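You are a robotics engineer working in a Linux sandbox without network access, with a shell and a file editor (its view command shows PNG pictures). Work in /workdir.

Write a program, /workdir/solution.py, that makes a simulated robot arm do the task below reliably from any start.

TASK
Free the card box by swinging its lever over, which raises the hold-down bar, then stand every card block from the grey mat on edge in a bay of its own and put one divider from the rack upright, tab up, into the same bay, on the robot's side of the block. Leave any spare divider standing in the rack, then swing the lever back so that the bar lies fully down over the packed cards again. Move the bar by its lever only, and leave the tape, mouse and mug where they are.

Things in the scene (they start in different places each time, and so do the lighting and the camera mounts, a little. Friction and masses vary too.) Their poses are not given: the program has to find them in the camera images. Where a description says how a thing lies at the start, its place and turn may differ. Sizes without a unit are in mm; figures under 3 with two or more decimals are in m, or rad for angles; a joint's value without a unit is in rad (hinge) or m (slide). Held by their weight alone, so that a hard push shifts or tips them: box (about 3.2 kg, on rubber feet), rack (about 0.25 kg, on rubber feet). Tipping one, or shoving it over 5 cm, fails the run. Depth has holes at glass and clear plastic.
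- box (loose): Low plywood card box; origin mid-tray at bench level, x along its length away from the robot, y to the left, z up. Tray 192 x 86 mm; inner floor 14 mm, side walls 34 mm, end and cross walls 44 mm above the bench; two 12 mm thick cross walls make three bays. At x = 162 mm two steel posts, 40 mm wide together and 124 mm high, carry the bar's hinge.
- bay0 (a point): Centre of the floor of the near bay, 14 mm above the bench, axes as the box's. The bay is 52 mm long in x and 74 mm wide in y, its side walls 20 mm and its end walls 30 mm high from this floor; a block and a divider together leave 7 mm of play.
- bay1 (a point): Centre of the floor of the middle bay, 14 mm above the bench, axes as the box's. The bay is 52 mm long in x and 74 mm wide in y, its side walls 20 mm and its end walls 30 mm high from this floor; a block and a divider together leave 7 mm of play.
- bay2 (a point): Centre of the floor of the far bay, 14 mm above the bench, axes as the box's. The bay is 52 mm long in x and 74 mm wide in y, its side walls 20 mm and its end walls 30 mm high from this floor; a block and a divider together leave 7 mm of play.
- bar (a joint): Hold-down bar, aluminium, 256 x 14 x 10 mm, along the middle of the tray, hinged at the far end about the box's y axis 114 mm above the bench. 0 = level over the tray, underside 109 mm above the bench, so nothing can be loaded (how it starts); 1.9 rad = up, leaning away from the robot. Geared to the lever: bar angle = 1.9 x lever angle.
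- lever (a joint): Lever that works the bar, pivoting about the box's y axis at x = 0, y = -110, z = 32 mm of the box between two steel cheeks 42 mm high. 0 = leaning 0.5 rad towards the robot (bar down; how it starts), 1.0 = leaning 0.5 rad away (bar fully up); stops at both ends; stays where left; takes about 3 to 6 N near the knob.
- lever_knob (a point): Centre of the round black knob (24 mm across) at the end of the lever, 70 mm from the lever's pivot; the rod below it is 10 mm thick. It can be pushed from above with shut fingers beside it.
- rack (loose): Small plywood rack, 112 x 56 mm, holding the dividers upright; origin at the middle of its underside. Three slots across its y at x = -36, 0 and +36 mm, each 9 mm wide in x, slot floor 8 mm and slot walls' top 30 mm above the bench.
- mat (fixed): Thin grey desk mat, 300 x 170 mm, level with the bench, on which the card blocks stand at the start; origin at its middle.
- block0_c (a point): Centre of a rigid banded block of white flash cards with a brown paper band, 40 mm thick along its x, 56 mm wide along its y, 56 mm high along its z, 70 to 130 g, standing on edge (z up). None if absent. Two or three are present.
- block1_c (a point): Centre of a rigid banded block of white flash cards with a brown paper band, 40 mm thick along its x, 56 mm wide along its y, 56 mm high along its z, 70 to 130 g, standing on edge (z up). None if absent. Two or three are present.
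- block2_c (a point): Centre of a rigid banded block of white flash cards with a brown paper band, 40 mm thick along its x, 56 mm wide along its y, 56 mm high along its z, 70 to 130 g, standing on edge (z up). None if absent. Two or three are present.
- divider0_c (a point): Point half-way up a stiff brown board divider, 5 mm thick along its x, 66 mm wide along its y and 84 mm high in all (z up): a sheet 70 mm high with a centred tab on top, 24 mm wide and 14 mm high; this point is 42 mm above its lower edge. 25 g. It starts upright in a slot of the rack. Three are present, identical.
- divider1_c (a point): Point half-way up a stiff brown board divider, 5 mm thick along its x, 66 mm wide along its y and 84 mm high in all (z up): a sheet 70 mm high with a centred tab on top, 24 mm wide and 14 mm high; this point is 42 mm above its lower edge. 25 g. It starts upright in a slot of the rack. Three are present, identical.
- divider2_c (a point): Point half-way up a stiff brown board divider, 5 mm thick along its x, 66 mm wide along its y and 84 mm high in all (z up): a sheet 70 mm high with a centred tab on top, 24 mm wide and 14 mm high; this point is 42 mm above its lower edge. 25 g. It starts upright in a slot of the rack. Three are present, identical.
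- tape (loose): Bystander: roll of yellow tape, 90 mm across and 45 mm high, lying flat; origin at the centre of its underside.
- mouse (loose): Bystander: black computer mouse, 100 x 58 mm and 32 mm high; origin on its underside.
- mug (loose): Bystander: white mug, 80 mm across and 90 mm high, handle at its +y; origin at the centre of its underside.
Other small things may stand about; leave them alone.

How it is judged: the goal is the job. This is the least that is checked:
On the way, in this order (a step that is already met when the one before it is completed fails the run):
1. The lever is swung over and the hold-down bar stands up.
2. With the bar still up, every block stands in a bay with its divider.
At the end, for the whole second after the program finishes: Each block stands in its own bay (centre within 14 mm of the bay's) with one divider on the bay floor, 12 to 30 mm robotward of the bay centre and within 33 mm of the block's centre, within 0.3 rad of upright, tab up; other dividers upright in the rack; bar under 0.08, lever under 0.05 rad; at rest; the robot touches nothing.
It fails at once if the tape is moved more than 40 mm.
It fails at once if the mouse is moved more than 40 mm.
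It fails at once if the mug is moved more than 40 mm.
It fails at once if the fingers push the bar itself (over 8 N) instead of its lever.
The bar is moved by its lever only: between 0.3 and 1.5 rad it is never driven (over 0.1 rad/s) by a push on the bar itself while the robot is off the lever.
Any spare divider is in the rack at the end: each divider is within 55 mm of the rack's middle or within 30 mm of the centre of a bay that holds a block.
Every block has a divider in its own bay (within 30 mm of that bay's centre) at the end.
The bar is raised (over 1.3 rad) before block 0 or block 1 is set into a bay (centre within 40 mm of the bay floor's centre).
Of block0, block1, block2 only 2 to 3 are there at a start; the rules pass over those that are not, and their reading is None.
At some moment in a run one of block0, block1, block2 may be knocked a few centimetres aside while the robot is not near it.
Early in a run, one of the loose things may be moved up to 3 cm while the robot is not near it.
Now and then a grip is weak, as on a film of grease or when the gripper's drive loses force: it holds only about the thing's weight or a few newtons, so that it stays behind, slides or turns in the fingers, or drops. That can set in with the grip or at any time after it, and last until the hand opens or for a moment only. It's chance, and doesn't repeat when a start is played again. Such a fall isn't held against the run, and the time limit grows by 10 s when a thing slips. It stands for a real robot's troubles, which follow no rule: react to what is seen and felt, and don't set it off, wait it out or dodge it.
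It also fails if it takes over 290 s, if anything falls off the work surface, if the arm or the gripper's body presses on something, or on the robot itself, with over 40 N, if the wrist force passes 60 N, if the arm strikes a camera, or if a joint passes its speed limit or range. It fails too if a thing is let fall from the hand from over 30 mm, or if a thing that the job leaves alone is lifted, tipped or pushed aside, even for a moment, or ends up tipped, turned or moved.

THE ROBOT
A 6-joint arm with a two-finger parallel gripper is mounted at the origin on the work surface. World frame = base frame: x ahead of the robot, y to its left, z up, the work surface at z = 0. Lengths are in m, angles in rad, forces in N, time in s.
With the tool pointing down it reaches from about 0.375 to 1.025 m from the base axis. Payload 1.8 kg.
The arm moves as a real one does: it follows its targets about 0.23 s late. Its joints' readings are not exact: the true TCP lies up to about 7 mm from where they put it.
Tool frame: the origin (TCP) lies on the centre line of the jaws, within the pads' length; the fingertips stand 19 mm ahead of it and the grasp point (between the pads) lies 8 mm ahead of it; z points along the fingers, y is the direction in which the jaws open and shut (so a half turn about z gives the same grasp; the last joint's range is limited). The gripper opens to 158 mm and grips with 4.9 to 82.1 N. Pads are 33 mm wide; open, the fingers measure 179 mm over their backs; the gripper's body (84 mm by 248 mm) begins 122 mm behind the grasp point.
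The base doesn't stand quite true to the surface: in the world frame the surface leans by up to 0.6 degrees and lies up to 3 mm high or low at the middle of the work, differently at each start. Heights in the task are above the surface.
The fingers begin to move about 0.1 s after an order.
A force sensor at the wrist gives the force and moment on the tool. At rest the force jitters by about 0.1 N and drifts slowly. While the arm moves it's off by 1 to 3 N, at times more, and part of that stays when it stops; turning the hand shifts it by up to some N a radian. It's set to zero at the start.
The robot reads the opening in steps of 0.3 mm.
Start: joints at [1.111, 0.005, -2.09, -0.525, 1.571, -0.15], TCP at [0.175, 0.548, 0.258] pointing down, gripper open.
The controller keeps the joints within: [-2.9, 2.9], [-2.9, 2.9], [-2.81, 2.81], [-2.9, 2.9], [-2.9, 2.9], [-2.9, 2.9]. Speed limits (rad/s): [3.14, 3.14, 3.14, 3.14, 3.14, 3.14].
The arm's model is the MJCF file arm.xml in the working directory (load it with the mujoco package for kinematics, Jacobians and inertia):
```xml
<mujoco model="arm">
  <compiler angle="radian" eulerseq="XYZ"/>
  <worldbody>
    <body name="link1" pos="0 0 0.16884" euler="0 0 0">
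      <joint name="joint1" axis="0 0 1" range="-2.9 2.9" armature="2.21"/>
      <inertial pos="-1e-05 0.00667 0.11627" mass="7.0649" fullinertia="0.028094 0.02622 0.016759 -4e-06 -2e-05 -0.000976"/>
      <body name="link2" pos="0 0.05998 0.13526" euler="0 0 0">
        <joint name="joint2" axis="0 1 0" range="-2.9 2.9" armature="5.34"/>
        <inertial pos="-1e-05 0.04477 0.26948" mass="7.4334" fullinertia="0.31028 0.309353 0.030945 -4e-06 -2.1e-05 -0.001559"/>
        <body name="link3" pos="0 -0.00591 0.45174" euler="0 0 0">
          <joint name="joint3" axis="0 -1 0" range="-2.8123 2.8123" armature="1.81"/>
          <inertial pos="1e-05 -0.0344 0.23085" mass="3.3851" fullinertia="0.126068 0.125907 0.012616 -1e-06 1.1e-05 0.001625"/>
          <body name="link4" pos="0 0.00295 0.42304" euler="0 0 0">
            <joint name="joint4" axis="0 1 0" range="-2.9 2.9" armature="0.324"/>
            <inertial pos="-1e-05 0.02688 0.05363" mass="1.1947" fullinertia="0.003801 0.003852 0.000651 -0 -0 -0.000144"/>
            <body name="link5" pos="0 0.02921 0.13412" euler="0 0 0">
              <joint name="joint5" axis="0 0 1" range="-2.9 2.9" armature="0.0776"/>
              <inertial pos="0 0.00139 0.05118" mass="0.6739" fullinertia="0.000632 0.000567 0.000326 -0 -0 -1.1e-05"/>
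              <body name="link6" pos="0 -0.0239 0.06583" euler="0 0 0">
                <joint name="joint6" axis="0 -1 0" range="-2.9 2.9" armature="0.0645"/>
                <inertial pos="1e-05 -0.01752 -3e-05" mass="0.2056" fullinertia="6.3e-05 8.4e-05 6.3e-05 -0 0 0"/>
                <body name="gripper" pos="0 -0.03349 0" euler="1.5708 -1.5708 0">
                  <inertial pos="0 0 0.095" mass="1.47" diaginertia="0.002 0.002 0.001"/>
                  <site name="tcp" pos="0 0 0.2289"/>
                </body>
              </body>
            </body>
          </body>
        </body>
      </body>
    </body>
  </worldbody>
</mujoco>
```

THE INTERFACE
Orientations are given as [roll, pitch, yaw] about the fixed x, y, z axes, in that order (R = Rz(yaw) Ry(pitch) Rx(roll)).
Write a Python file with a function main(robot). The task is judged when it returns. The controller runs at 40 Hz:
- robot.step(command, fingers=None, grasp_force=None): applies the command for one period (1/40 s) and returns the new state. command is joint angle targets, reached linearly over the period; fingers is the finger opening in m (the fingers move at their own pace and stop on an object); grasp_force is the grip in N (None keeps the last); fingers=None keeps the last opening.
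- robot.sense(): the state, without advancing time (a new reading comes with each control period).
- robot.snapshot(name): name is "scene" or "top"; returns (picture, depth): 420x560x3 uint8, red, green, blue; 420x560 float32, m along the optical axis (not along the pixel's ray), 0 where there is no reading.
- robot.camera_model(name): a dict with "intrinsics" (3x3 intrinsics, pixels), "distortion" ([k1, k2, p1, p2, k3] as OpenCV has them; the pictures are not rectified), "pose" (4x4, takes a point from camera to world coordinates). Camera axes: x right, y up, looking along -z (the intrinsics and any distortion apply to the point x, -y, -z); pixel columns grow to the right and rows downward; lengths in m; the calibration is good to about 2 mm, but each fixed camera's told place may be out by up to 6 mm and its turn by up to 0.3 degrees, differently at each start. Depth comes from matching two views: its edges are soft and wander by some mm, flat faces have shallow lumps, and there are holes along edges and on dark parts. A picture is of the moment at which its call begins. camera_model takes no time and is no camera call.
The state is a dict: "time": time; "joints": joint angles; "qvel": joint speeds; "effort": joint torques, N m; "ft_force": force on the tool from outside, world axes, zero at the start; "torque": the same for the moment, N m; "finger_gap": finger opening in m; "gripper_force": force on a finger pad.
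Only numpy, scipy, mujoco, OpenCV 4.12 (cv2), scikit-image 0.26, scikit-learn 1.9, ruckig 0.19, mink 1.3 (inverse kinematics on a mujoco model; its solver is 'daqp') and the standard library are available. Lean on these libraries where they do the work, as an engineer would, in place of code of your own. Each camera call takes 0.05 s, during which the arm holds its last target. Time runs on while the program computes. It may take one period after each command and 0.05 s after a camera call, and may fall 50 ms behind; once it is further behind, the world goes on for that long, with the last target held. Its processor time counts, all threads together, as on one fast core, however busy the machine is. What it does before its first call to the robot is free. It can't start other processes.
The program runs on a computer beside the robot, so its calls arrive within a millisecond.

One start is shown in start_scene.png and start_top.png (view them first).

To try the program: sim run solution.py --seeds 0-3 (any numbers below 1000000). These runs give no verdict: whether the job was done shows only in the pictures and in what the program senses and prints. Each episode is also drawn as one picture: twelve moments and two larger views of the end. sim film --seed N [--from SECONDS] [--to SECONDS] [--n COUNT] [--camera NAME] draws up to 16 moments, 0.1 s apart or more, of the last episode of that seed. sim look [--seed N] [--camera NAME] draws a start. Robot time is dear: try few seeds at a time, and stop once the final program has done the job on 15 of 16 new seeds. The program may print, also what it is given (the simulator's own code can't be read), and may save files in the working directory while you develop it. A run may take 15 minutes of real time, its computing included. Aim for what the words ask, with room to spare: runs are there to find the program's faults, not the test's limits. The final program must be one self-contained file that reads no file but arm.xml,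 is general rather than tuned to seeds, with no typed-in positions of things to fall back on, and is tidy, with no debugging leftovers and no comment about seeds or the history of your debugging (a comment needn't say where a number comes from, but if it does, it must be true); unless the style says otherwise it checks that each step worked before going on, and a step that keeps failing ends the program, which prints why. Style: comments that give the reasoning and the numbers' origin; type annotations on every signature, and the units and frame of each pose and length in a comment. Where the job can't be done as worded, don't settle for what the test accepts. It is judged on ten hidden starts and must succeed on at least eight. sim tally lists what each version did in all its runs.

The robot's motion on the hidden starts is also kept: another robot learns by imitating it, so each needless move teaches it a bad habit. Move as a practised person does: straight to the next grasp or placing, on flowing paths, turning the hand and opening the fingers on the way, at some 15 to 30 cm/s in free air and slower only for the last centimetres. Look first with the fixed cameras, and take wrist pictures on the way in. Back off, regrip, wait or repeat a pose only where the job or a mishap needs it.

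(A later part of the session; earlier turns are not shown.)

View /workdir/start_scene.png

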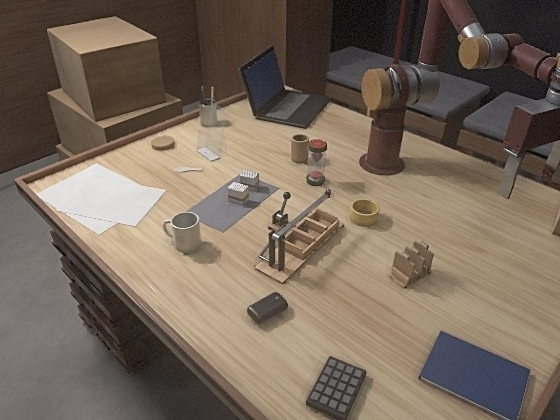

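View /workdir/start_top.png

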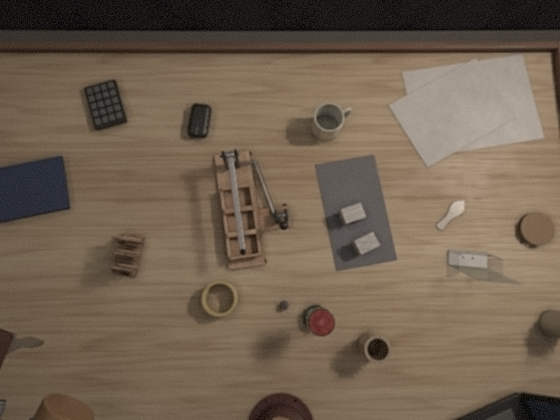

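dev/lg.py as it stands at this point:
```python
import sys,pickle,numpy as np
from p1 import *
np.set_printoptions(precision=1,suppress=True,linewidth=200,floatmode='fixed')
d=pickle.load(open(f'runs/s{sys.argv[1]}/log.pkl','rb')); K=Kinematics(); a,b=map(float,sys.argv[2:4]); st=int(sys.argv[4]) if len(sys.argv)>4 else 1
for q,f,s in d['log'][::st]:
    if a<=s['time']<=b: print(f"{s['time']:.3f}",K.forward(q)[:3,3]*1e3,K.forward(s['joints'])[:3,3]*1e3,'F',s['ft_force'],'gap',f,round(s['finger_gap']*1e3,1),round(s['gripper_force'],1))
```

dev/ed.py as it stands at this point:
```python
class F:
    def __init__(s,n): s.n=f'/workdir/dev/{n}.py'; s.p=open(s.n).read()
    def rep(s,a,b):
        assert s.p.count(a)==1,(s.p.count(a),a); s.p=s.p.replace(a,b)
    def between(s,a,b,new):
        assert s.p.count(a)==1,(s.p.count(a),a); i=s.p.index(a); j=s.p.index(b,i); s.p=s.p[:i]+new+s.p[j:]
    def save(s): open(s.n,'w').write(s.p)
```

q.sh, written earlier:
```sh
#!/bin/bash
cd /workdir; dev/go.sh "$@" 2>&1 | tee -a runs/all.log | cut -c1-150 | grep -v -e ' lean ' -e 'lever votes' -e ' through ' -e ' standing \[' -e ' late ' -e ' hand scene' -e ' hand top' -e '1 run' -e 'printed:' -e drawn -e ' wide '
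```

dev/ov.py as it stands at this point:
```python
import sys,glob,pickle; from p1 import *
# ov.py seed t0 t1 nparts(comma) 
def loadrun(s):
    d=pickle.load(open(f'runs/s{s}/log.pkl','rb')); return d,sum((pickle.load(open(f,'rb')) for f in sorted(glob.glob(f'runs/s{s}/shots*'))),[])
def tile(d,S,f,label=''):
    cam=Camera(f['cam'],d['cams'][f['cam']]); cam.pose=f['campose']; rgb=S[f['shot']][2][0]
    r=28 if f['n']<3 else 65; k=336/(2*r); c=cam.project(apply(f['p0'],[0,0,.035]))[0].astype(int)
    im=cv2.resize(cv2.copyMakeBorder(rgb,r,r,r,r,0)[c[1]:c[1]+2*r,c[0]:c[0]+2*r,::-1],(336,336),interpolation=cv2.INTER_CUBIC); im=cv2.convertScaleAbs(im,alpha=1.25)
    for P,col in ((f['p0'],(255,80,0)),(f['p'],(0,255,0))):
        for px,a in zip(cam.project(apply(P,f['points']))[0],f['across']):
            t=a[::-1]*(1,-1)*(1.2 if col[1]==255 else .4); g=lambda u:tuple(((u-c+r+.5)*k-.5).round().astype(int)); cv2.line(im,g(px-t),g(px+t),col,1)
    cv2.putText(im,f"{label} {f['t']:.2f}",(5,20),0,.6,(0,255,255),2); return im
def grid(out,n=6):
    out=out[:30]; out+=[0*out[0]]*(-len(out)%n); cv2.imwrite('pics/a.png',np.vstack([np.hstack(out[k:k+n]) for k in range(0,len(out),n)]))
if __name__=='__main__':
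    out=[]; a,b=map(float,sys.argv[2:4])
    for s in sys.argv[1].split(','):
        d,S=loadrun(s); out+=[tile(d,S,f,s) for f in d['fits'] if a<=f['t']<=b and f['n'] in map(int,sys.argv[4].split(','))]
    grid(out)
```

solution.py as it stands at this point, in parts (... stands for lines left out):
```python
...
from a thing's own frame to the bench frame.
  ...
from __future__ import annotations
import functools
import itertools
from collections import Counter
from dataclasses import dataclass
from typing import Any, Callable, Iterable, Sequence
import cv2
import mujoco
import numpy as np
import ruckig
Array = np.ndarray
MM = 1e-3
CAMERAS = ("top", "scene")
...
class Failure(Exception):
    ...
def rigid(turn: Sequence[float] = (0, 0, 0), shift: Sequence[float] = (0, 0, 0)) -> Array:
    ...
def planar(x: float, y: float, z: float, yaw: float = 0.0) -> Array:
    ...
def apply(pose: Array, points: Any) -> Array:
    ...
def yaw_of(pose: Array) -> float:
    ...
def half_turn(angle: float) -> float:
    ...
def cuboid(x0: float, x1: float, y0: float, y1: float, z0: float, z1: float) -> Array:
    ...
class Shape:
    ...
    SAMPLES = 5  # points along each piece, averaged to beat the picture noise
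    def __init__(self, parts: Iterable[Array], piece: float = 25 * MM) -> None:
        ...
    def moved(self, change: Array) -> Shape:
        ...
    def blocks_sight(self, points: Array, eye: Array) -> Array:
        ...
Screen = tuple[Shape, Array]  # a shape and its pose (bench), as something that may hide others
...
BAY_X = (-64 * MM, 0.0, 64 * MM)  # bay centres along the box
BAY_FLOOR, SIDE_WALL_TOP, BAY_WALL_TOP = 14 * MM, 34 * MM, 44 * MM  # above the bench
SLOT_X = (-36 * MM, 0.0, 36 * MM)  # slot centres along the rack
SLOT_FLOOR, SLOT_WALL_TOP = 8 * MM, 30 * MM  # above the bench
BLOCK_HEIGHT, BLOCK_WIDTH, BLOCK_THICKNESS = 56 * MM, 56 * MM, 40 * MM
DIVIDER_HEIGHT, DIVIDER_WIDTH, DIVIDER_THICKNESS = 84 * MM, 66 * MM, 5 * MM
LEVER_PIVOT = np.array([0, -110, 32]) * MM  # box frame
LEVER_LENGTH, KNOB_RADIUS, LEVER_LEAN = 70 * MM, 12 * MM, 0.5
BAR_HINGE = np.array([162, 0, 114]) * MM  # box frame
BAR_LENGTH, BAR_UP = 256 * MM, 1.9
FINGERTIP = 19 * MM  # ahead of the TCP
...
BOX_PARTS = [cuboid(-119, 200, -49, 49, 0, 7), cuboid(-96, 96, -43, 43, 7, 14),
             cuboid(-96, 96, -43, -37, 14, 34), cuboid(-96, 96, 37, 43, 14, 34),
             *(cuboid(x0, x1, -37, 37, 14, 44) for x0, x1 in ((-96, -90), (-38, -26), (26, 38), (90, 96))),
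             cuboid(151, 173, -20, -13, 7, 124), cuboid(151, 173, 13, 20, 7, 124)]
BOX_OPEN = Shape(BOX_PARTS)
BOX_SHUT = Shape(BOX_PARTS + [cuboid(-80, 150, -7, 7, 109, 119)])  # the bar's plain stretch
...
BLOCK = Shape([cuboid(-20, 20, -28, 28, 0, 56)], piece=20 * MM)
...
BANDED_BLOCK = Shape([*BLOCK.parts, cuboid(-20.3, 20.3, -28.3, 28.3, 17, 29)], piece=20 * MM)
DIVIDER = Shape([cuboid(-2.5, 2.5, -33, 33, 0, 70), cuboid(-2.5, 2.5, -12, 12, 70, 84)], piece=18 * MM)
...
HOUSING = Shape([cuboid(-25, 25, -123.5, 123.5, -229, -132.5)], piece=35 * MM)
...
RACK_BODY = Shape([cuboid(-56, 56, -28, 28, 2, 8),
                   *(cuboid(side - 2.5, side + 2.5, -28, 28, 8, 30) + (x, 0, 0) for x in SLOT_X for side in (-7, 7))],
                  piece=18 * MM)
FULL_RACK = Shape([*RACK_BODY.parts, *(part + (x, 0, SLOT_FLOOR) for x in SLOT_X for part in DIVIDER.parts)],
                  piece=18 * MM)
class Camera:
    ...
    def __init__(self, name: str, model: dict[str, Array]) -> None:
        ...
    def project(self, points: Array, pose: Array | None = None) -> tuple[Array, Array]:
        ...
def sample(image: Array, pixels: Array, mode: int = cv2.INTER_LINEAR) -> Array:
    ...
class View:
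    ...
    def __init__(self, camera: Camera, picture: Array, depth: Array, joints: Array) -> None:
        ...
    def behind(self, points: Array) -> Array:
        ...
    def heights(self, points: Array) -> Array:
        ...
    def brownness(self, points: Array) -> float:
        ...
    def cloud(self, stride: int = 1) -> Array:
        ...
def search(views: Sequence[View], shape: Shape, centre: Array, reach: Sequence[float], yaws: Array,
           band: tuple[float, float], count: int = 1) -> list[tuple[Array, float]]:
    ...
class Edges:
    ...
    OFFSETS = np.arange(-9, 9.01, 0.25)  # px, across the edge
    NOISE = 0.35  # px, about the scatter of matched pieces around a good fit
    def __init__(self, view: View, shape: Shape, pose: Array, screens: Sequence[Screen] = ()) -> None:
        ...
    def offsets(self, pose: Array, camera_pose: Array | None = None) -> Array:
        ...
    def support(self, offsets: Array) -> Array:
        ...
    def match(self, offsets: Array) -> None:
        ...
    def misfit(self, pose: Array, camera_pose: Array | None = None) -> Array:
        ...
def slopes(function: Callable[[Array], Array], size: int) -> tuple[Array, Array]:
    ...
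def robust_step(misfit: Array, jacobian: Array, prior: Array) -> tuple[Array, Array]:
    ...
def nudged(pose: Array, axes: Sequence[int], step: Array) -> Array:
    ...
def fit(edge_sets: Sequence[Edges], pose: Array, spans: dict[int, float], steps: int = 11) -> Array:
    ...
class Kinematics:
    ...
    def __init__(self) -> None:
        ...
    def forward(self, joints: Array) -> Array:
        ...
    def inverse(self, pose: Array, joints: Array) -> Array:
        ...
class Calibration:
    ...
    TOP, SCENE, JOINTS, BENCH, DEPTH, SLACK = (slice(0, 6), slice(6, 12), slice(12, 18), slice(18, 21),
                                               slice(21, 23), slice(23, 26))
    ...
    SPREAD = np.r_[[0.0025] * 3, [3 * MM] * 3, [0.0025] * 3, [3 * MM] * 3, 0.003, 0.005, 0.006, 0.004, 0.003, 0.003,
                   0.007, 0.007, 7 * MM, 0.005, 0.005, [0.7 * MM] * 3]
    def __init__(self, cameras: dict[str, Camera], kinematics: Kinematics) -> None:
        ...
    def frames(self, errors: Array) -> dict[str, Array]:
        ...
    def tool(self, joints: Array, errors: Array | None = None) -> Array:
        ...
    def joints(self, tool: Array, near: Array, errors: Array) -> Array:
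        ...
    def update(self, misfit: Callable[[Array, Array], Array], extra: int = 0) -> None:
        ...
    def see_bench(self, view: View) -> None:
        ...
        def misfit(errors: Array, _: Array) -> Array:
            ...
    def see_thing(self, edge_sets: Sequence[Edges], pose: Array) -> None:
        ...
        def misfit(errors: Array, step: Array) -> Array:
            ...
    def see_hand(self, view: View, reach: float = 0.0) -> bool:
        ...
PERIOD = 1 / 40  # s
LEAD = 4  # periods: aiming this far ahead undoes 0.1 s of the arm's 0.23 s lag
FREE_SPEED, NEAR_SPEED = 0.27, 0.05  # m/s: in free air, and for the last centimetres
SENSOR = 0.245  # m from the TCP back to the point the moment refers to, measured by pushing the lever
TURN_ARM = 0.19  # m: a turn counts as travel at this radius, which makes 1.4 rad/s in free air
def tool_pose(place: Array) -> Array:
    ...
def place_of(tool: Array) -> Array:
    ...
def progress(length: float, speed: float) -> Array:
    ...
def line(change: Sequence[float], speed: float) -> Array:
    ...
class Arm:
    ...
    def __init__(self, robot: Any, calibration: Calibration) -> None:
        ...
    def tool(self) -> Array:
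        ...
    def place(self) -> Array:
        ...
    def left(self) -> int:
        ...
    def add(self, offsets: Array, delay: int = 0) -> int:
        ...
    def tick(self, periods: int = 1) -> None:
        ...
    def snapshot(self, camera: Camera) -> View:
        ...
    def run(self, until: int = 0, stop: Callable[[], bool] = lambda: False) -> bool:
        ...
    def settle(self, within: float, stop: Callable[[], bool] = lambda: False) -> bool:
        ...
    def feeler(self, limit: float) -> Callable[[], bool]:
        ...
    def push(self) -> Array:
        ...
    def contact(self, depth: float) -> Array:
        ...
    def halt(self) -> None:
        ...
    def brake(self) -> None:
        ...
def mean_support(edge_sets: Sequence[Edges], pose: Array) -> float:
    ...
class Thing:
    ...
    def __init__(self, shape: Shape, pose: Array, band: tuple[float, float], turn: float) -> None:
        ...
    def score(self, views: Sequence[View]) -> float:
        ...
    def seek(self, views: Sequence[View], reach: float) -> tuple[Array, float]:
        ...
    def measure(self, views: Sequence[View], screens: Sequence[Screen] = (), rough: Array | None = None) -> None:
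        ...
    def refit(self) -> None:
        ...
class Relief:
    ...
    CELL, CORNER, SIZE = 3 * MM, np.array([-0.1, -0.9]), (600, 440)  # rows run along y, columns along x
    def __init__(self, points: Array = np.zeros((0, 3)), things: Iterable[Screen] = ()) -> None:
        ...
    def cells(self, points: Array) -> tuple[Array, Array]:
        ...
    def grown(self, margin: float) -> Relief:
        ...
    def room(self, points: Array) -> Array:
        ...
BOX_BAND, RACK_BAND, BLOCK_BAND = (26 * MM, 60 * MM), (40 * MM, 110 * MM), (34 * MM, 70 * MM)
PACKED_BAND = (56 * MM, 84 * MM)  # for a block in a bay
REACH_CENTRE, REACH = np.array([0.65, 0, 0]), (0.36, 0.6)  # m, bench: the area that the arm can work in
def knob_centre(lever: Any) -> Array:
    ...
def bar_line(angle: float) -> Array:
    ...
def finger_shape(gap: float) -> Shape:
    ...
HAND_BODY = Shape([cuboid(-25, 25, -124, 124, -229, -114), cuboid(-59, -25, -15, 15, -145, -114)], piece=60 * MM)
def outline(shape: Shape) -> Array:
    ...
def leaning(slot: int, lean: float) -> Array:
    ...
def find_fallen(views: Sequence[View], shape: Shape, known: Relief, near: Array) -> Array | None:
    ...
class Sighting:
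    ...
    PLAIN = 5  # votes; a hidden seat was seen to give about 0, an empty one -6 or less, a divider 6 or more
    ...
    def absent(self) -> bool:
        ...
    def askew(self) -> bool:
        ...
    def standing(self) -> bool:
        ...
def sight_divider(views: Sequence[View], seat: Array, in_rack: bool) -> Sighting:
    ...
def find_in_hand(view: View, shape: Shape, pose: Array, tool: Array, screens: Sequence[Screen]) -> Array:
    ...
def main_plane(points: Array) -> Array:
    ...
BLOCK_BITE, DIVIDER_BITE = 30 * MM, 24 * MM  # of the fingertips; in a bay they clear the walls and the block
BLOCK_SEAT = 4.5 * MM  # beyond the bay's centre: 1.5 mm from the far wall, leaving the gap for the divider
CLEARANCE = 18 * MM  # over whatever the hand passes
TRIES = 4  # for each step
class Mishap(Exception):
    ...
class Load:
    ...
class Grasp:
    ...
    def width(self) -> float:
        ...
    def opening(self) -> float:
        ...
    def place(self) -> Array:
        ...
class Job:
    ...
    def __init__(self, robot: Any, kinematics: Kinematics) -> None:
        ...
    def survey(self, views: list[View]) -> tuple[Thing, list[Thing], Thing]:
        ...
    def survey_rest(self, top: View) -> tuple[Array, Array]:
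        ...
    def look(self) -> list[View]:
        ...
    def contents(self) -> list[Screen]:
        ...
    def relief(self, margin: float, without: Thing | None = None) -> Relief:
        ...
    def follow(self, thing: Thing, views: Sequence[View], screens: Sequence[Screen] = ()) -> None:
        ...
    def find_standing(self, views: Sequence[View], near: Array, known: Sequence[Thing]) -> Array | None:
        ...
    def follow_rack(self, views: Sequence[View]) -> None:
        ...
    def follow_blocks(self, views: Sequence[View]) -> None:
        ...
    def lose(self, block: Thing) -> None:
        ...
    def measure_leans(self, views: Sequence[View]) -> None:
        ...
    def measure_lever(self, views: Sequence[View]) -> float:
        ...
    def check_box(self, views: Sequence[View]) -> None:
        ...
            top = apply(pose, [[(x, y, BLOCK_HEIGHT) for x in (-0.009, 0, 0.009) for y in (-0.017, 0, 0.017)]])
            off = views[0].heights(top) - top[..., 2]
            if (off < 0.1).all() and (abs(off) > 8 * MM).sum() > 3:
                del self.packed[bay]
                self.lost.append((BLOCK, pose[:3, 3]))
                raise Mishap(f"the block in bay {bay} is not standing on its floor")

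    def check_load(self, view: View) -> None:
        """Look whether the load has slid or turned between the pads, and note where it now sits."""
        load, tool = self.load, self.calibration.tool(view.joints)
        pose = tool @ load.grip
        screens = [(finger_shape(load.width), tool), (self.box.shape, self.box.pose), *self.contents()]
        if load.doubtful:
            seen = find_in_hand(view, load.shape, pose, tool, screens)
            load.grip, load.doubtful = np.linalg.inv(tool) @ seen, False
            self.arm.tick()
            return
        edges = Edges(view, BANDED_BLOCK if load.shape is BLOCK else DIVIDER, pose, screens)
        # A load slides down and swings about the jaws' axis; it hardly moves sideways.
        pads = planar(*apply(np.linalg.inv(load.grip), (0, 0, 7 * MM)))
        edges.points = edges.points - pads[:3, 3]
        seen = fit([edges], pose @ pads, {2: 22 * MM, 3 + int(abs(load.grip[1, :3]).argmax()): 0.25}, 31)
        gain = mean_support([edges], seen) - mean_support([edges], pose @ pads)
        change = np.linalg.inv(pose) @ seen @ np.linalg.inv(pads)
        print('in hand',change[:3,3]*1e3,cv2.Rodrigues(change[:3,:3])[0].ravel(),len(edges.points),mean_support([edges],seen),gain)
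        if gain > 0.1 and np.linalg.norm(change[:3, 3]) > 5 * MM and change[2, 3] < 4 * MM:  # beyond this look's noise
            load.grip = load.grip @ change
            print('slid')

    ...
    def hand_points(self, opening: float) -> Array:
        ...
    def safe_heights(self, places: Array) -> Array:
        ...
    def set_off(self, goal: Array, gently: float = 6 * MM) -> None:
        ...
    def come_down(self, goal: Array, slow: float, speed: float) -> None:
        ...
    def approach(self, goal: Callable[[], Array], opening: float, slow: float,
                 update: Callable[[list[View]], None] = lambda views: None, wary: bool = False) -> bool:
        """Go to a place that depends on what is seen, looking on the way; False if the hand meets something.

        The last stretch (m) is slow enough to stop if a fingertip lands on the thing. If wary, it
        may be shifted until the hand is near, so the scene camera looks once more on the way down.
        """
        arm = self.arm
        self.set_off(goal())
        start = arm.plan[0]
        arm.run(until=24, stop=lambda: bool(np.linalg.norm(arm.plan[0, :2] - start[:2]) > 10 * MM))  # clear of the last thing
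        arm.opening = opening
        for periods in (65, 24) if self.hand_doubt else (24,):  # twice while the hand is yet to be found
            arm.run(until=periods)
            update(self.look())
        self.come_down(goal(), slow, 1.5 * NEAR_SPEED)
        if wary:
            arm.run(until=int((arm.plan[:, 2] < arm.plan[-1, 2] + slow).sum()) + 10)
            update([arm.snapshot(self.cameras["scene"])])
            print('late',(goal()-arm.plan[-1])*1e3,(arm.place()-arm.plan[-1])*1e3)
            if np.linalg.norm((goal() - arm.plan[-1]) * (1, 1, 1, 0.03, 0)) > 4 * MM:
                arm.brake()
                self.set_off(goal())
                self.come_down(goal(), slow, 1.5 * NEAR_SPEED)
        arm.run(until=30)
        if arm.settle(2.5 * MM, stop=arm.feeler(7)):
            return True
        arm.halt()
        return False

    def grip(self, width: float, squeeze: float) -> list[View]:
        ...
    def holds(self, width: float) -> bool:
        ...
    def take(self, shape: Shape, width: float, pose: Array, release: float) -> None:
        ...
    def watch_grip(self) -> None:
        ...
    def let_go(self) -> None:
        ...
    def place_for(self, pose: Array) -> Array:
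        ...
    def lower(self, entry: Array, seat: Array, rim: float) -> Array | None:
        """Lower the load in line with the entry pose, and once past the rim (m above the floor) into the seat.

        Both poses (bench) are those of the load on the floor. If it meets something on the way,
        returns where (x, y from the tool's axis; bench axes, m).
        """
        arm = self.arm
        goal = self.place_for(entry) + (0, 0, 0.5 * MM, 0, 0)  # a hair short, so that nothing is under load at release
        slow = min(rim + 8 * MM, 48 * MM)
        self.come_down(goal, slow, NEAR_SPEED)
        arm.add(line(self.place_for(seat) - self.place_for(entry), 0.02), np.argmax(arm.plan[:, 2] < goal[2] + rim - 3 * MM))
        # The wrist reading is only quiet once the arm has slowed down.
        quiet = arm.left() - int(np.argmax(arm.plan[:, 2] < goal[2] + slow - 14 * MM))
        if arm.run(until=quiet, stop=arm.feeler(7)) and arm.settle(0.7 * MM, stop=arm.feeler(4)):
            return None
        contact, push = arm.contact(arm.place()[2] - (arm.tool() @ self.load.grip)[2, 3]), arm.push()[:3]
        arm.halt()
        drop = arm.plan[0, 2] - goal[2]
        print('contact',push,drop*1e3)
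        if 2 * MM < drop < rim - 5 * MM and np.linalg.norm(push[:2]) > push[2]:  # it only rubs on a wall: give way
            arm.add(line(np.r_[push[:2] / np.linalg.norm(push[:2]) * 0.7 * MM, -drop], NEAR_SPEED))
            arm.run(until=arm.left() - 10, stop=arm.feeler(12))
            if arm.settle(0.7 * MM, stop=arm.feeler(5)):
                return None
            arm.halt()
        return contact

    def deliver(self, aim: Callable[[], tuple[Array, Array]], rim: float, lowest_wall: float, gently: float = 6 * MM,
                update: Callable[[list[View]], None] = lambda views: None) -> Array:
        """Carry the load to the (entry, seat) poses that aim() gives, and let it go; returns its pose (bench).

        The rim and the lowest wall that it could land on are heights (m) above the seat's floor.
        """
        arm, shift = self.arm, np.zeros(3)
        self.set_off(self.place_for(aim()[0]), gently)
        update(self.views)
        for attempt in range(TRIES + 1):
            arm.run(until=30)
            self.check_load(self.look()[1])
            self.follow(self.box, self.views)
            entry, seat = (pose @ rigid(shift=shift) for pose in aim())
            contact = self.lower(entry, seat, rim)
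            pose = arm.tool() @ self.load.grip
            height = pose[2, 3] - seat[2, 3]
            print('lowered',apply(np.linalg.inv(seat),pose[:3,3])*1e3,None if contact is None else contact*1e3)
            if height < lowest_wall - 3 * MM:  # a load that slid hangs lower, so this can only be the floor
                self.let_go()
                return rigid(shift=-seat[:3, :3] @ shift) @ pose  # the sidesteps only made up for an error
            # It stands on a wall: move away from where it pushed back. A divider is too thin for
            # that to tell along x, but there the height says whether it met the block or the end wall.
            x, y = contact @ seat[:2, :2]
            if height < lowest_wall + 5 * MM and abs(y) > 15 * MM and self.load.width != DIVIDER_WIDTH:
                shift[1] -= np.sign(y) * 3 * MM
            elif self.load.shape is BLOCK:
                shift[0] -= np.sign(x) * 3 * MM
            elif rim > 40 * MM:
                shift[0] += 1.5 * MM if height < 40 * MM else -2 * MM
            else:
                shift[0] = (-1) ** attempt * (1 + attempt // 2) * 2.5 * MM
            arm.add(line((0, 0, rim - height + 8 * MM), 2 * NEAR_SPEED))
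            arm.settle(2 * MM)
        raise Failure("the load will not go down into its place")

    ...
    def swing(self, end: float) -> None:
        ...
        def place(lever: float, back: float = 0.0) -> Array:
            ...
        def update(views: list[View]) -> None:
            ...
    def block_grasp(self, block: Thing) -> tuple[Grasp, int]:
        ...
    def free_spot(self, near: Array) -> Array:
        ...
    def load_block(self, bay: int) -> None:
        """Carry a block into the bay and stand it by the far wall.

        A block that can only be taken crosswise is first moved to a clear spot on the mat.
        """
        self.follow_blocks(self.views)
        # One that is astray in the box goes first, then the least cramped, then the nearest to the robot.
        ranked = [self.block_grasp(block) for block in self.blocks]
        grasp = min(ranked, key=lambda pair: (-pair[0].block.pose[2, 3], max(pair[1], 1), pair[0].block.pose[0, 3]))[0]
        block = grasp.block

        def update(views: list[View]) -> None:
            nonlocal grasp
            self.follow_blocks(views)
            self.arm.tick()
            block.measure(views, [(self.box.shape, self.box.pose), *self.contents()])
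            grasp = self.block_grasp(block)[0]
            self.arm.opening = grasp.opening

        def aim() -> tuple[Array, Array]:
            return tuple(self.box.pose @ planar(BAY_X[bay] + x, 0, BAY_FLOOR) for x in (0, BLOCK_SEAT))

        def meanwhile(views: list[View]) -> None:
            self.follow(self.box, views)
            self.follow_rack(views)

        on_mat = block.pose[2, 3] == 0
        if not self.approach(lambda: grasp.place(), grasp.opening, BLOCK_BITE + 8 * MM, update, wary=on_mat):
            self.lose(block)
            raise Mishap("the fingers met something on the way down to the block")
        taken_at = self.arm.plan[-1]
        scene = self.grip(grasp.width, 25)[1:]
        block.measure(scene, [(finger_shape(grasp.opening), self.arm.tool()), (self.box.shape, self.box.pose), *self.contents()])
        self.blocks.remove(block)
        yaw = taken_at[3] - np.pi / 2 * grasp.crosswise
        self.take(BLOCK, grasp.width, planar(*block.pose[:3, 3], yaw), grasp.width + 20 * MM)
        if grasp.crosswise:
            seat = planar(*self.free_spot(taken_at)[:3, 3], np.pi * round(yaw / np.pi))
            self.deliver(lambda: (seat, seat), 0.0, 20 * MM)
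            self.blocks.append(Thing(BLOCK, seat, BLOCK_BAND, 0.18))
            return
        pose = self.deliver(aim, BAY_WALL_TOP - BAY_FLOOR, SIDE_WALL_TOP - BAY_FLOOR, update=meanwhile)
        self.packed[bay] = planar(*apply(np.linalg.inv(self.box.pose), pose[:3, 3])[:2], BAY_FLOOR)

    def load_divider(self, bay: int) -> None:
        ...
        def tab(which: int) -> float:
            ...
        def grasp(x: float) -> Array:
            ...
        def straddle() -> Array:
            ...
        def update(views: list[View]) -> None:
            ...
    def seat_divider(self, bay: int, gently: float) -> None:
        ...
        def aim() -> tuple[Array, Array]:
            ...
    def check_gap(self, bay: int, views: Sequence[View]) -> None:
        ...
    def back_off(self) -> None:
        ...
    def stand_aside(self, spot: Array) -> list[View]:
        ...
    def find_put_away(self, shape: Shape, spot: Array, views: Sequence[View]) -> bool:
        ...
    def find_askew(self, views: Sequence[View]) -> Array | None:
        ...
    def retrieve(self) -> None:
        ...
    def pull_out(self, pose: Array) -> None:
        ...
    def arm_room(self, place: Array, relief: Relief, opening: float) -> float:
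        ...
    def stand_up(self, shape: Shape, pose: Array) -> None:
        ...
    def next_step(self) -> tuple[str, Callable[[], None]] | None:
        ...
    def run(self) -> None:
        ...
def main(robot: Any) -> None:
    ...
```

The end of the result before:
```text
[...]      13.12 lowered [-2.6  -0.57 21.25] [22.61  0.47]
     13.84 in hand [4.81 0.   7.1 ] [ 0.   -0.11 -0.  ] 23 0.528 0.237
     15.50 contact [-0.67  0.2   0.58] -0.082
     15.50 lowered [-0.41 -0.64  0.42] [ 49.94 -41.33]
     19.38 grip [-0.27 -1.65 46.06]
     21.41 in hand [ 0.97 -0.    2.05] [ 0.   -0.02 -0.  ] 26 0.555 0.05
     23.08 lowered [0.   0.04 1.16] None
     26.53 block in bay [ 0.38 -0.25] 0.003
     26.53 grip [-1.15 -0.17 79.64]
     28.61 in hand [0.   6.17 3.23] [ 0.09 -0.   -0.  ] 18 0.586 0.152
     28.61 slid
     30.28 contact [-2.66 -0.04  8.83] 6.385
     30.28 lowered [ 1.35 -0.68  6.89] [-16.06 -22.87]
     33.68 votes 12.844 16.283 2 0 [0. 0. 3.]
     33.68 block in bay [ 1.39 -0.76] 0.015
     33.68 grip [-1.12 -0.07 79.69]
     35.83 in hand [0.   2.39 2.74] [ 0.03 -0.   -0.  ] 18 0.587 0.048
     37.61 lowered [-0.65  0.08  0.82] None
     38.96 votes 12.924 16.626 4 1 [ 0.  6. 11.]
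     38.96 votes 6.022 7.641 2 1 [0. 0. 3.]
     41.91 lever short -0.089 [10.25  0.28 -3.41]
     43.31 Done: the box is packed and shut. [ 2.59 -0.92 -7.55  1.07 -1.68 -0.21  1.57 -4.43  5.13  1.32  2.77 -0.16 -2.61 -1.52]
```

```bash
cd /workdir; grep -A60 'seed 26: ran' runs/all.log | head -40 | cut -c1-160; python dev/lg.py 26 12.4 13.5 2; python dev/ov.py 26 8 37 1,2
```

View /workdir/pics/a.png

```text
seed 26: ran (44.86 s, 0.86 s of it while the program computed)
  peaks (forces smoothed over 0.04 s; joint_speed as a share of its limit): {'wrist_N': 46.39, 'joint_speed': 0.35}
  printed:
      0.00 box 0.367 blocks [0.83 0.74 0.5 ]
      0.00 rack [(0.6, 0.29), (0.41, 0.05), (0.41, 0.27), (0.39, 0.26)]
      1.92 hand scene [-2.95  6.42 -8.49]
      2.02 hand top [-4.54 -0.71 -1.41]
      3.54 late [ 0.04  0.02  0.   -0.    0.  ] [-0.26  1.12 58.31 -1.15  3.77]
      6.22 lever short -1.345 [-7.64  1.92  8.16]
      6.32 hand scene [ 1.93 -0.42  0.47]
      6.44 lever votes 1.0 [-47.   -30.38  55.25]
      9.12 late [ -0.13  -0.25   0.   -11.79   0.  ] [ 1.41 -0.85 73.22  8.67 -3.9 ]
     10.12 shifted 1 [-6.68  2.42] 0.039 0.467 0.362
     10.12 grip [-7.47  1.48 45.61]
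     12.07 in hand [-1.24  0.   -5.6 ] [-0.    0.03  0.  ] 21 0.432 0.129
     12.07 slid
     13.12 contact [-15.27   1.29  26.67] 20.752
     13.12 lowered [-2.6  -0.57 21.25] [22.61  0.47]
     13.84 in hand [4.81 0.   7.1 ] [ 0.   -0.11 -0.  ] 23 0.528 0.237
     15.50 contact [-0.67  0.2   0.58] -0.082
     15.50 lowered [-0.41 -0.64  0.42] [ 49.94 -41.33]
     18.38 late [ 0.04  0.12  0.   -3.92  0.  ] [-1.36  9.97 63.23 44.14  4.69]
     19.38 grip [-0.27 -1.65 46.06]
     21.41 in hand [ 0.97 -0.    2.05] [ 0.   -0.02 -0.  ] 26 0.555 0.05
     23.08 lowered [0.   0.04 1.16] None
     25.18 lean 0 0.0 0.705 0.687
     25.21 lean 1 0.0 0.584 0.584
     25.23 lean 2 0.0 0.532 0.532
     26.53 block in bay [ 0.38 -0.25] 0.003
     26.53 grip [-1.15 -0.17 79.64]
     28.61 in hand [0.   6.17 3.23] [ 0.09 -0.   -0.  ] 18 0.586 0.152
     28.61 slid
     30.28 contact [-2.66 -0.04  8.83] 6.385
     30.28 lowered [ 1.35 -0.68  6.89] [-16.06 -22.87]
     32.33 lean 0 -0.1 0.625 0.57
     32.36 lean 1 0.0 0.555 0.515
     33.68 votes 12.844 16.283 2 0 [0. 0. 3.]
     33.68 block in bay [ 1.39 -0.76] 0.015
     33.68 grip [-1.12 -0.07 79.69]
     35.83 in hand [0.   2.39 2.74] [ 0.03 -0.   -0.  ] 18 0.587 0.048
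12.417 [470.8  34.7 114.4] [470.8   0.8 118.7] F [-0.7  1.2 -1.6] gap 0.0 55.9 25.0
12.467 [470.8  33.8 109.7] [470.3   9.7 118.5] F [-0.2  1.3 -2.1] gap 0.0 55.9 25.0
12.517 [470.8  32.5 105.5] [471.0  16.5 119.1] F [ 0.2  0.5 -0.7] gap 0.0 55.9 25.0
12.567 [470.7  31.7 102.5] [472.8  21.3 119.2] F [ 1.0 -0.1  1.3] gap 0.0 55.9 25.0
12.617 [470.7  31.7 100.3] [473.5  24.2 116.9] F [ 0.4 -0.5  0.5] gap 0.0 55.9 25.0
12.667 [470.7  31.7  98.0] [472.6  26.1 112.7] F [-1.0 -0.9 -0.8] gap 0.0 55.9 25.0
12.717 [470.7  31.7  95.5] [471.4  27.7 108.4] F [-1.2 -1.2 -0.8] gap 0.0 55.9 25.0
12.767 [470.7  31.7  93.0] [470.9  28.6 104.9] F [-0.2  0.1 -1.4] gap 0.0 55.9 25.0
12.817 [470.7  31.6  90.5] [471.0  29.3 102.0] F [-0.5  0.4 -1.5] gap 0.0 55.9 25.0
12.867 [470.7  31.6  88.0] [471.2  29.9  99.4] F [-0.1 -0.7 -1.7] gap 0.0 55.9 25.0
12.917 [471.2  31.7  85.4] [471.2  30.3  96.6] F [ 0.1 -0.2 -1.7] gap 0.0 55.9 25.0
12.967 [473.0  31.8  82.9] [471.1  30.6  93.9] F [-0.7  0.0 -0.6] gap 0.0 55.9 25.0
13.017 [474.1  31.9  80.4] [471.1  30.9  91.2] F [-0.3 -0.4 -1.0] gap 0.0 55.9 25.0
13.067 [475.1  31.9  77.9] [471.5  31.2  88.6] F [-0.3 -0.8 -0.8] gap 0.0 55.9 25.0
13.117 [476.0  32.0  75.3] [472.6  31.3  86.5] F [-15.5   1.2  25.4] gap 0.0 55.9 25.0
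13.167 [472.6  31.3  88.0] [475.2  31.1  86.4] F [-20.4   1.1  38.3] gap 0.0 55.9 25.0
13.217 [472.6  31.3  92.1] [477.5  31.1  86.2] F [-20.9   1.1  47.1] gap 0.0 55.9 25.0
13.267 [472.6  31.3  97.3] [477.4  31.1  86.4] F [-7.8  0.2 24.1] gap 0.0 55.9 25.0
13.317 [472.6  31.3 101.9] [476.7  31.1  86.7] F [ 4.0 -1.2  3.7] gap 0.0 55.9 25.0
13.367 [472.6  31.3 104.9] [472.7  31.6  86.7] F [ 0.5 -1.0 -1.0] gap 0.0 55.9 25.0
13.417 [472.6  31.3 105.5] [468.9  32.9  87.6] F [-1.3  0.6 -3.5] gap 0.0 55.9 25.0
13.467 [472.6  31.3 104.2] [468.5  32.1  91.2] F [-1.2 -0.8 -2.3] gap 0.0 55.9 25.0
```

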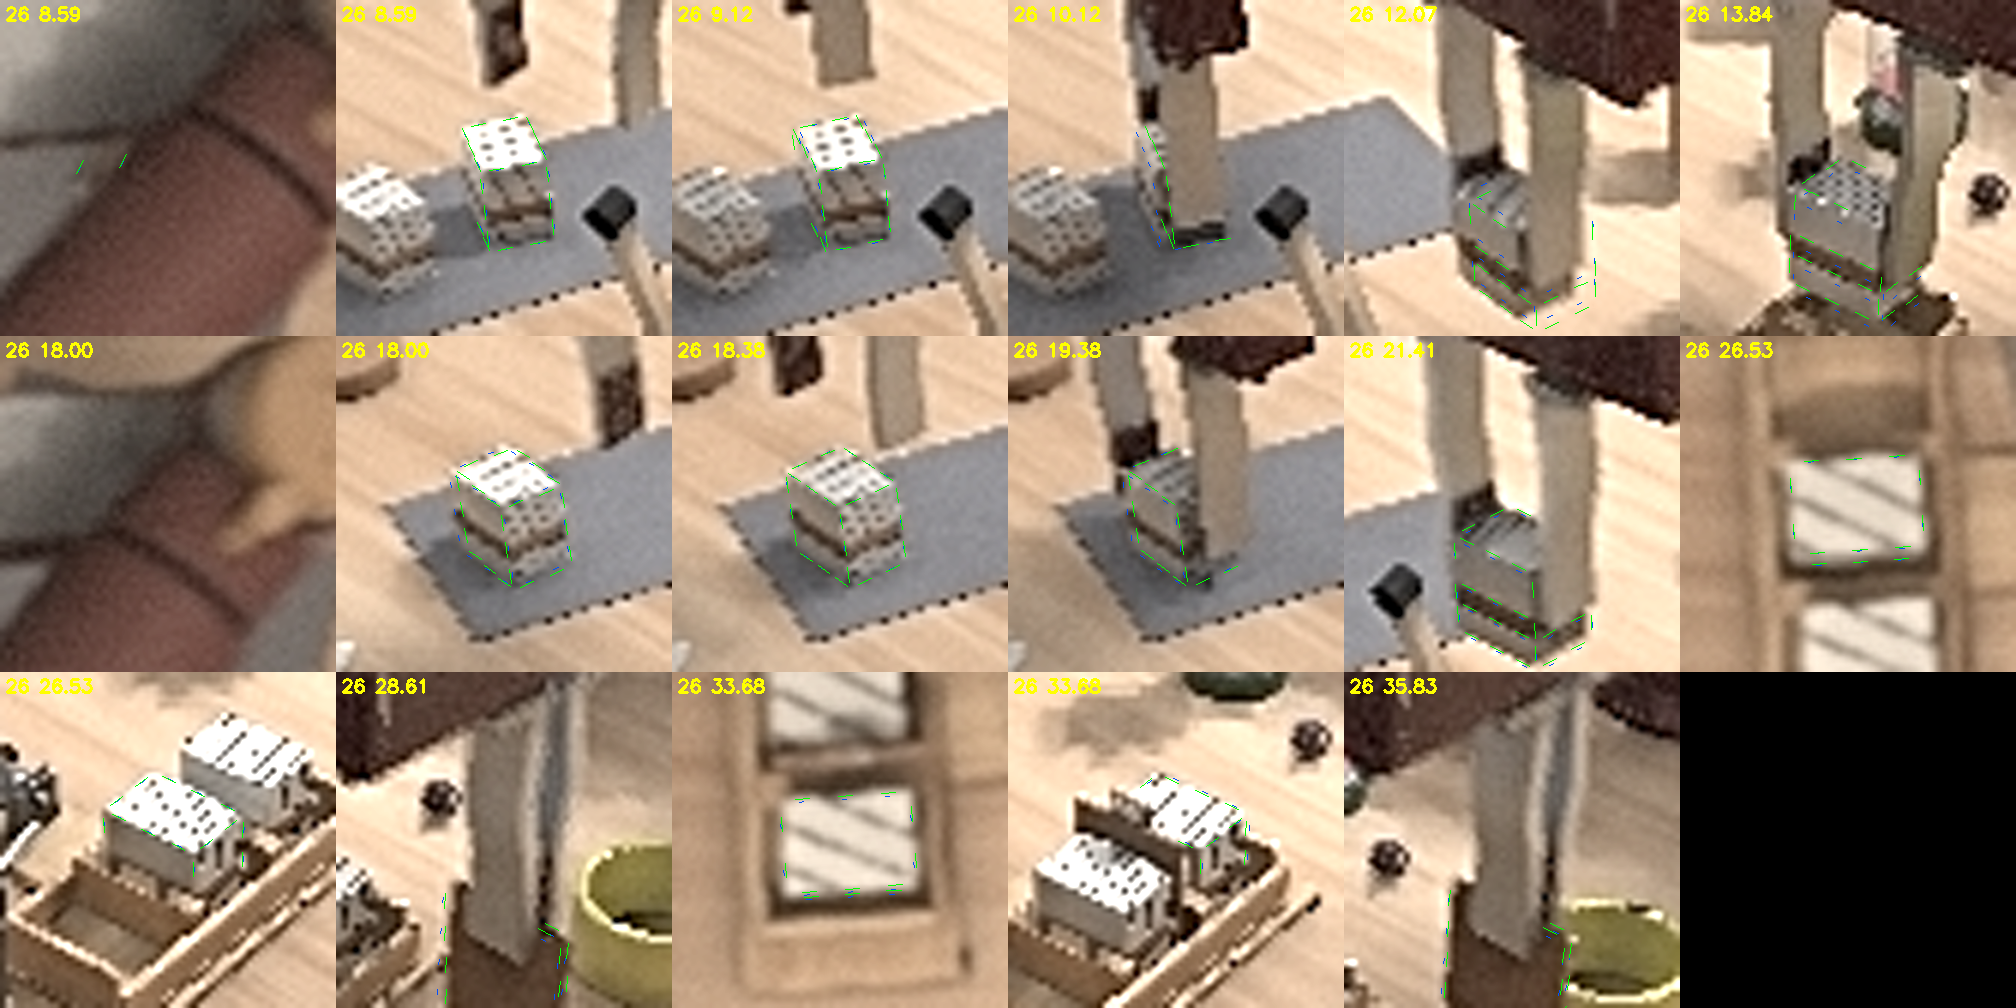

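```bash
cd /workdir/dev; python - <<'E'
from ed import F
f=F('p3')
f.rep("""        scene = self.grip(grasp.width, 25)[1:]
        block.measure(scene, [(finger_shape(grasp.opening), self.arm.tool()), (self.box.shape, self.box.pose), *self.contents()])
""","""        self.grip(grasp.width, 25)
        block.refit()
""")
f.rep("""    def check_load(self, view: View) -> None:
        \"\"\"Look whether the load has slid or turned between the pads, and note where it now sits.\"\"\"""","""    def check_load(self, view: View, least: float) -> None:
        \"\"\"Look whether the load has slid or turned between the pads by more than this (m), and note how it now sits.\"\"\"""")
f.rep("np.linalg.norm(change[:3, 3]) > 5 * MM and change[2, 3] < 4 * MM:  # beyond this look's noise","np.linalg.norm(change[:3, 3]) > least and change[2, 3] < least:")
f.rep("self.check_load(self.look()[1])","self.check_load(self.look()[1], 4 * MM if attempt else 9 * MM)  # this look was seen to err by up to 7 mm")
f.p=f.p.replace("slow, 1.5 * NEAR_SPEED)","slow, NEAR_SPEED)")
f.rep("        self.come_down(goal, slow, NEAR_SPEED)","        self.come_down(goal, slow, 0.8 * NEAR_SPEED)  # the lagging arm hits a wall with up to 1 N per mm/s")
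f.save()
E
cd ..; python - <<'E'
import pickle,numpy as np
for s in (23,24,25):
    L=pickle.load(open(f'runs/s{s}/log.pkl','rb'))['log']; v=np.array([x[2]['qvel'] for x in L]); i,j=np.unravel_index(abs(v).argmax(),v.shape); print(s,L[i][2]['time'],j,v[i].round(2),L[i][2]['joints'].round(2))
E
dev/q.sh 27 28 29 30
```

```text
23 7.6917 5 [ 0.59  0.   -0.    0.    0.01  2.  ] [ 0.19 -0.05 -2.41 -0.8   1.57 -0.29]
24 23.6583 5 [-0.23  0.29  0.41  0.13  0.   -1.7 ] [-0.45  0.28 -2.02 -0.75  1.58 -1.39]
25 26.0917 5 [-0.4   0.19  0.26  0.06  0.   -1.88] [-0.69  0.2  -2.12 -0.76  1.56 -1.67]
seed 27: ran (44.3 s, 0.57 s of it while the program computed)
  peaks (forces smoothed over 0.04 s; joint_speed as a share of its limit): {'wrist_N': 16.58, 'joint_speed': 0.42}
      0.00 box 0.391 blocks [0.84 0.75 0.42]
      0.00 rack [(0.74, 0.2), (0.48, 0.19), (0.44, 0.19), (0.42, 0.02)]
      2.10 shifted 11 [ 11.96 -25.49] -0.001 0.612 0.275
      6.28 lever short 1.338 [-7.29  1.02  7.85]
     10.62 grip [-0.08  0.66 45.58]
     12.03 in hand [ 1.14 -0.   -0.05] [-0.   -0.03  0.  ] 24 0.647 0.001
     13.40 contact [-5.26  0.34  1.56] 8.665
     13.88 lowered [-1.47 -0.11  0.95] None
     17.48 grip [-0.24  0.2  45.61]
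     18.93 in hand [ 1.15 -0.    0.61] [ 0.   -0.03  0.  ] 24 0.674 0.014
     20.55 lowered [-0.7  -0.11  0.66] None
     24.48 block in bay [ 1.52 -0.64] -0.006
     24.48 grip [ 0.06 -0.41 78.91]
     26.77 in hand [-0.    0.05 -0.22] [ 0. -0. -0.] 17 0.582 0.0
     28.80 lowered [-0.59 -0.09  1.  ] None
     32.60 votes 14.153 19.713 1 1 [ 0.  0. 11.]
     32.60 block in bay [ 1.92 -0.19] -0.02
     32.60 grip [ 0.21 -0.41 79.33]
     34.92 in hand [-0.   -3.32  0.03] [-0.05 -0.    0.  ] 17 0.532 0.015
     36.88 lowered [-0.57  0.04  1.03] None
     38.25 votes 11.32 12.431 1 1 [ 0. -6. 11.]
     38.25 votes 4.251 7.573 2 1 [0. 0. 3.]
     41.40 lever short -1.239 [ 9.62 -0.89 -2.97]
     42.80 Done: the box is packed and shut. [ 1.7   4.55 -4.54  0.47 -0.57  2.64 -0.87  5.39 -0.41  0.73 -0.59  0.4  -0.3   0.12]
seed 28: ran (75.0 s, 0.9 s of it while the program computed)
  peaks (forces smoothed over 0.04 s; joint_speed as a share of its limit): {'wrist_N': 23.05, 'joint_speed': 0.63}
      0.00 box 0.381 blocks [0.85 0.8  0.77]
      0.00 rack [(0.63, 0.22), (0.41, 0.08), (0.38, 0.16), (0.34, 0.24)]
      6.06 lever short -1.438 [-10.14   1.48  12.23]
      9.96 grip [ 0.32 -0.1  45.61]
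     10.86 in hand [ 0.9  -0.    0.87] [ 0.   -0.02  0.  ] 23 0.62 0.029
     12.82 lowered [0.57 0.   0.94] None
     15.74 grip [ 0.13  0.24 45.39]
     16.62 in hand [ 0.78 -0.    0.94] [-0.   -0.02 -0.  ] 21 0.635 0.024
     18.39 lowered [ 0.17 -0.26  1.1 ] None
     21.27 grip [ 0.33  0.31 45.33]
     22.02 in hand [0.36 0.   0.69] [-0.   -0.01 -0.  ] 21 0.624 -0.005
     23.74 lowered [-0.56 -0.48  0.64] None
     27.62 block in bay [ 1.36 -0.73] -0.001
     27.62 grip [ 0.51 -0.27 79.55]
     29.42 in hand [ 0.   -0.64  2.54] [-0.01  0.   -0.  ] 19 0.544 0.023
     31.39 lowered [-0.63 -0.07  0.94] None
     34.77 votes 15.987 20.918 1 1 [ 0. -6. 11.]
     34.77 block in bay [-8.74 -6.42] 0.051
     34.77 While putting a divider into bay 1: the block in bay 1 leaves no room for a divider.
     39.32 grip [-0.31  0.32 60.85]
     39.79 in hand [-1.08  0.    0.57] [-0.    0.02  0.  ] 15 0.409 0.004
     39.87 contact [ 8.98  0.97 -5.72] 15.097
     40.49 lowered [-9.12 -7.29  1.08] None
     44.17 votes 15.73 21.723 1 1 [ 0.  0. 11.]
     44.17 block in bay [-0.2  -0.67] 0.059
     44.17 While putting a divider into bay 1: the block in bay 1 leaves no room for a divider.
     48.72 grip [-0.31  1.01 60.93]
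     49.14 in hand [-1.13 -0.    0.79] [ 0.    0.02 -0.  ] 12 0.415 0.01
     49.22 contact [ 6.86  1.06 -6.07] 14.959
     49.49 lowered [-8.55 -8.83 18.65] [543.15 -91.29]
     50.52 in hand [ 3.51 -0.    2.18] [ 0.   -0.07  0.  ] 23 0.453 0.015
     52.08 lowered [-0.56  0.49  0.65] None
     56.52 votes 15.862 22.11 1 1 [ 0. -6. 11.]
     56.52 block in bay [-1.18 -0.9 ] 0.011
     56.52 grip [ 0.27  0.27 79.15]
     58.42 in hand [-0.    9.87 -1.39] [0.14 0.   0.  ] 18 0.479 0.127
     58.42 slid
     60.12 contact [-1.78  0.11  6.41] 11.98
     60.12 lowered [ 0.73  0.1  12.48] [-17.64 -26.81]
     63.52 votes 15.786 21.134 1 1 [ 0.  0. 11.]
     63.52 votes 3.953 8.81 3 0 [0. 0. 3.]
     63.52 block in bay [-0.02 -1.08] 0.006
     63.52 grip [ 0.55  0.05 79.42]
     65.53 in hand [ 0.   -0.09  0.32] [-0.  0.  0.] 19 0.587 0.0
     67.50 lowered [-0.58 -0.11  1.02] None
     68.90 votes 7.715 10.453 1 0 [ 0. -6. 11.]
     68.90 votes 10.39 15.204 4 0 [ 0.  6. 11.]
     68.90 votes 4.987 6.423 1 1 [ 0. -6. 11.]
     72.00 lever short -0.416 [10.24 -1.46 -3.69]
     73.42 Done: the box is packed and shut. [ 2.45  2.59 -4.27 -0.    0.9   2.61 -1.17  4.27 -1.44 -0.01  1.38 -0.65 -0.06 -0.27]
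seed 29: ran (47.22 s, 0.47 s of it while the program computed)
  peaks (forces smoothed over 0.04 s; joint_speed as a share of its limit): {'wrist_N': 28.87, 'joint_speed': 0.61}
      0.00 box 0.365 blocks [0.82 0.79 0.44]
      0.00 rack [(0.66, 0.23), (0.44, 0.22), (0.41, 0.07), (0.36, 0.22)]
      6.33 lever short -0.698 [-7.68  3.2   6.68]
     10.11 grip [ 0.33 -0.67 45.96]
     11.23 While putting a block into bay 0: the grip went weak, so the load was set back.
     14.08 grip [ 0.    0.63 45.58]
     15.03 in hand [-1.26  0.   -1.36] [-0.    0.03  0.  ] 23 0.571 0.018
     16.66 lowered [-0.17 -0.02  0.97] None
     19.93 grip [-0.11  0.29 45.49]
     20.93 in hand [-1.19 -0.   -0.69] [-0.    0.03 -0.  ] 23 0.616 0.019
     23.01 lowered [ 0.7  -0.    0.96] None
     26.96 block in bay [ 0.33 -0.83] -0.004
     26.96 grip [ 1.17 -1.16 79.1 ]
     29.28 in hand [-0.   -1.26  1.51] [-0.02  0.    0.  ] 17 0.509 -0.017
     31.28 lowered [-0.63  0.34  0.75] None
     35.68 votes 14.068 18.413 2 1 [ 0.  0. 11.]
     35.68 block in bay [ 1.91 -8.33] -0.032
     35.68 grip [ 2.07  0.79 78.71]
     38.01 in hand [ 0.   -3.16  1.62] [-0.04  0.   -0.  ] 17 0.572 0.005
     40.01 lowered [-0.62  0.4   0.78] None
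     41.36 votes 8.532 11.397 1 1 [ 0. -6. 11.]
     41.36 votes 6.216 8.189 4 1 [  0. -12.   3.]
     44.38 lever short 0.828 [ 9.32 -0.89 -4.31]
     45.76 Done: the box is packed and shut. [-0.28  3.46 -6.51 -3.41  0.49  0.48 11.01 -2.51  2.03 -1.54 -0.56  1.46 -1.61 -0.75]
seed 30: ran (49.21 s, 0.58 s of it while the program computed)
  peaks (forces smoothed over 0.04 s; joint_speed as a share of its limit): {'wrist_N': 18.12, 'joint_speed': 0.34}
      0.00 box 0.358 blocks [0.87 0.78 0.42]
      0.00 rack [(0.55, 0.23), (0.38, 0.23), (0.37, 0.04), (0.35, 0.22)]
      3.84 shifted 11 [16.7  12.11] -0.002 0.705 0.387
      7.54 lever short -0.145 [-9.22  0.65  8.65]
     11.32 grip [ 0.08 -0.8  46.  ]
     12.79 in hand [0.9  0.   1.69] [-0.   -0.02  0.  ] 25 0.555 0.023
     14.89 lowered [ 0.61 -0.21  0.94] None
     18.59 grip [-0.8  -0.11 45.72]
     20.14 in hand [-0.73 -0.    0.75] [-0.    0.02 -0.  ] 24 0.557 -0.005
     21.97 lowered [-0.59  0.25  0.56] None
     25.72 block in bay [-0.81 -0.48] -0.008
     25.72 grip [-0.89  0.04 79.33]
     26.72 While putting a divider into bay 1: the grip went weak, so the load was set back.
     27.87 votes 40.109 40.109 0 1 [0. 0. 3.]
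     29.67 block in bay [-0.76 -0.58] -0.009
     29.67 grip [-0.24 -0.08 79.41]
     31.87 in hand [-0.    5.6   1.66] [0.08 0.   0.  ] 19 0.623 0.078
     33.84 lowered [-0.6  -0.09  0.99] None
     37.59 votes 16.91 22.626 2 1 [ 0.  0. 11.]
     37.59 block in bay [-1.75 -0.85] -0.012
     37.59 grip [ 0.45 -0.47 79.24]
     39.82 in hand [-0.    0.95  1.23] [ 0.01 -0.    0.  ] 18 0.574 0.011
     41.79 lowered [-0.56  0.08  1.03] None
     43.14 votes 15.637 19.474 3 1 [ 0.  0. 11.]
     43.14 votes 4.247 6.652 4 1 [0. 0. 3.]
     46.32 lever short -1.038 [10.56 -0.34 -1.98]
     47.72 Done: the box is packed and shut. [ 1.76  2.59 -5.79 -1.77 -1.85  1.04  5.53  5.19 10.17 -1.54  2.56  0.81 -1.92 -0.86]
    weak force: 25.69:7.6 25.97:5.1 26.04:5.0
```

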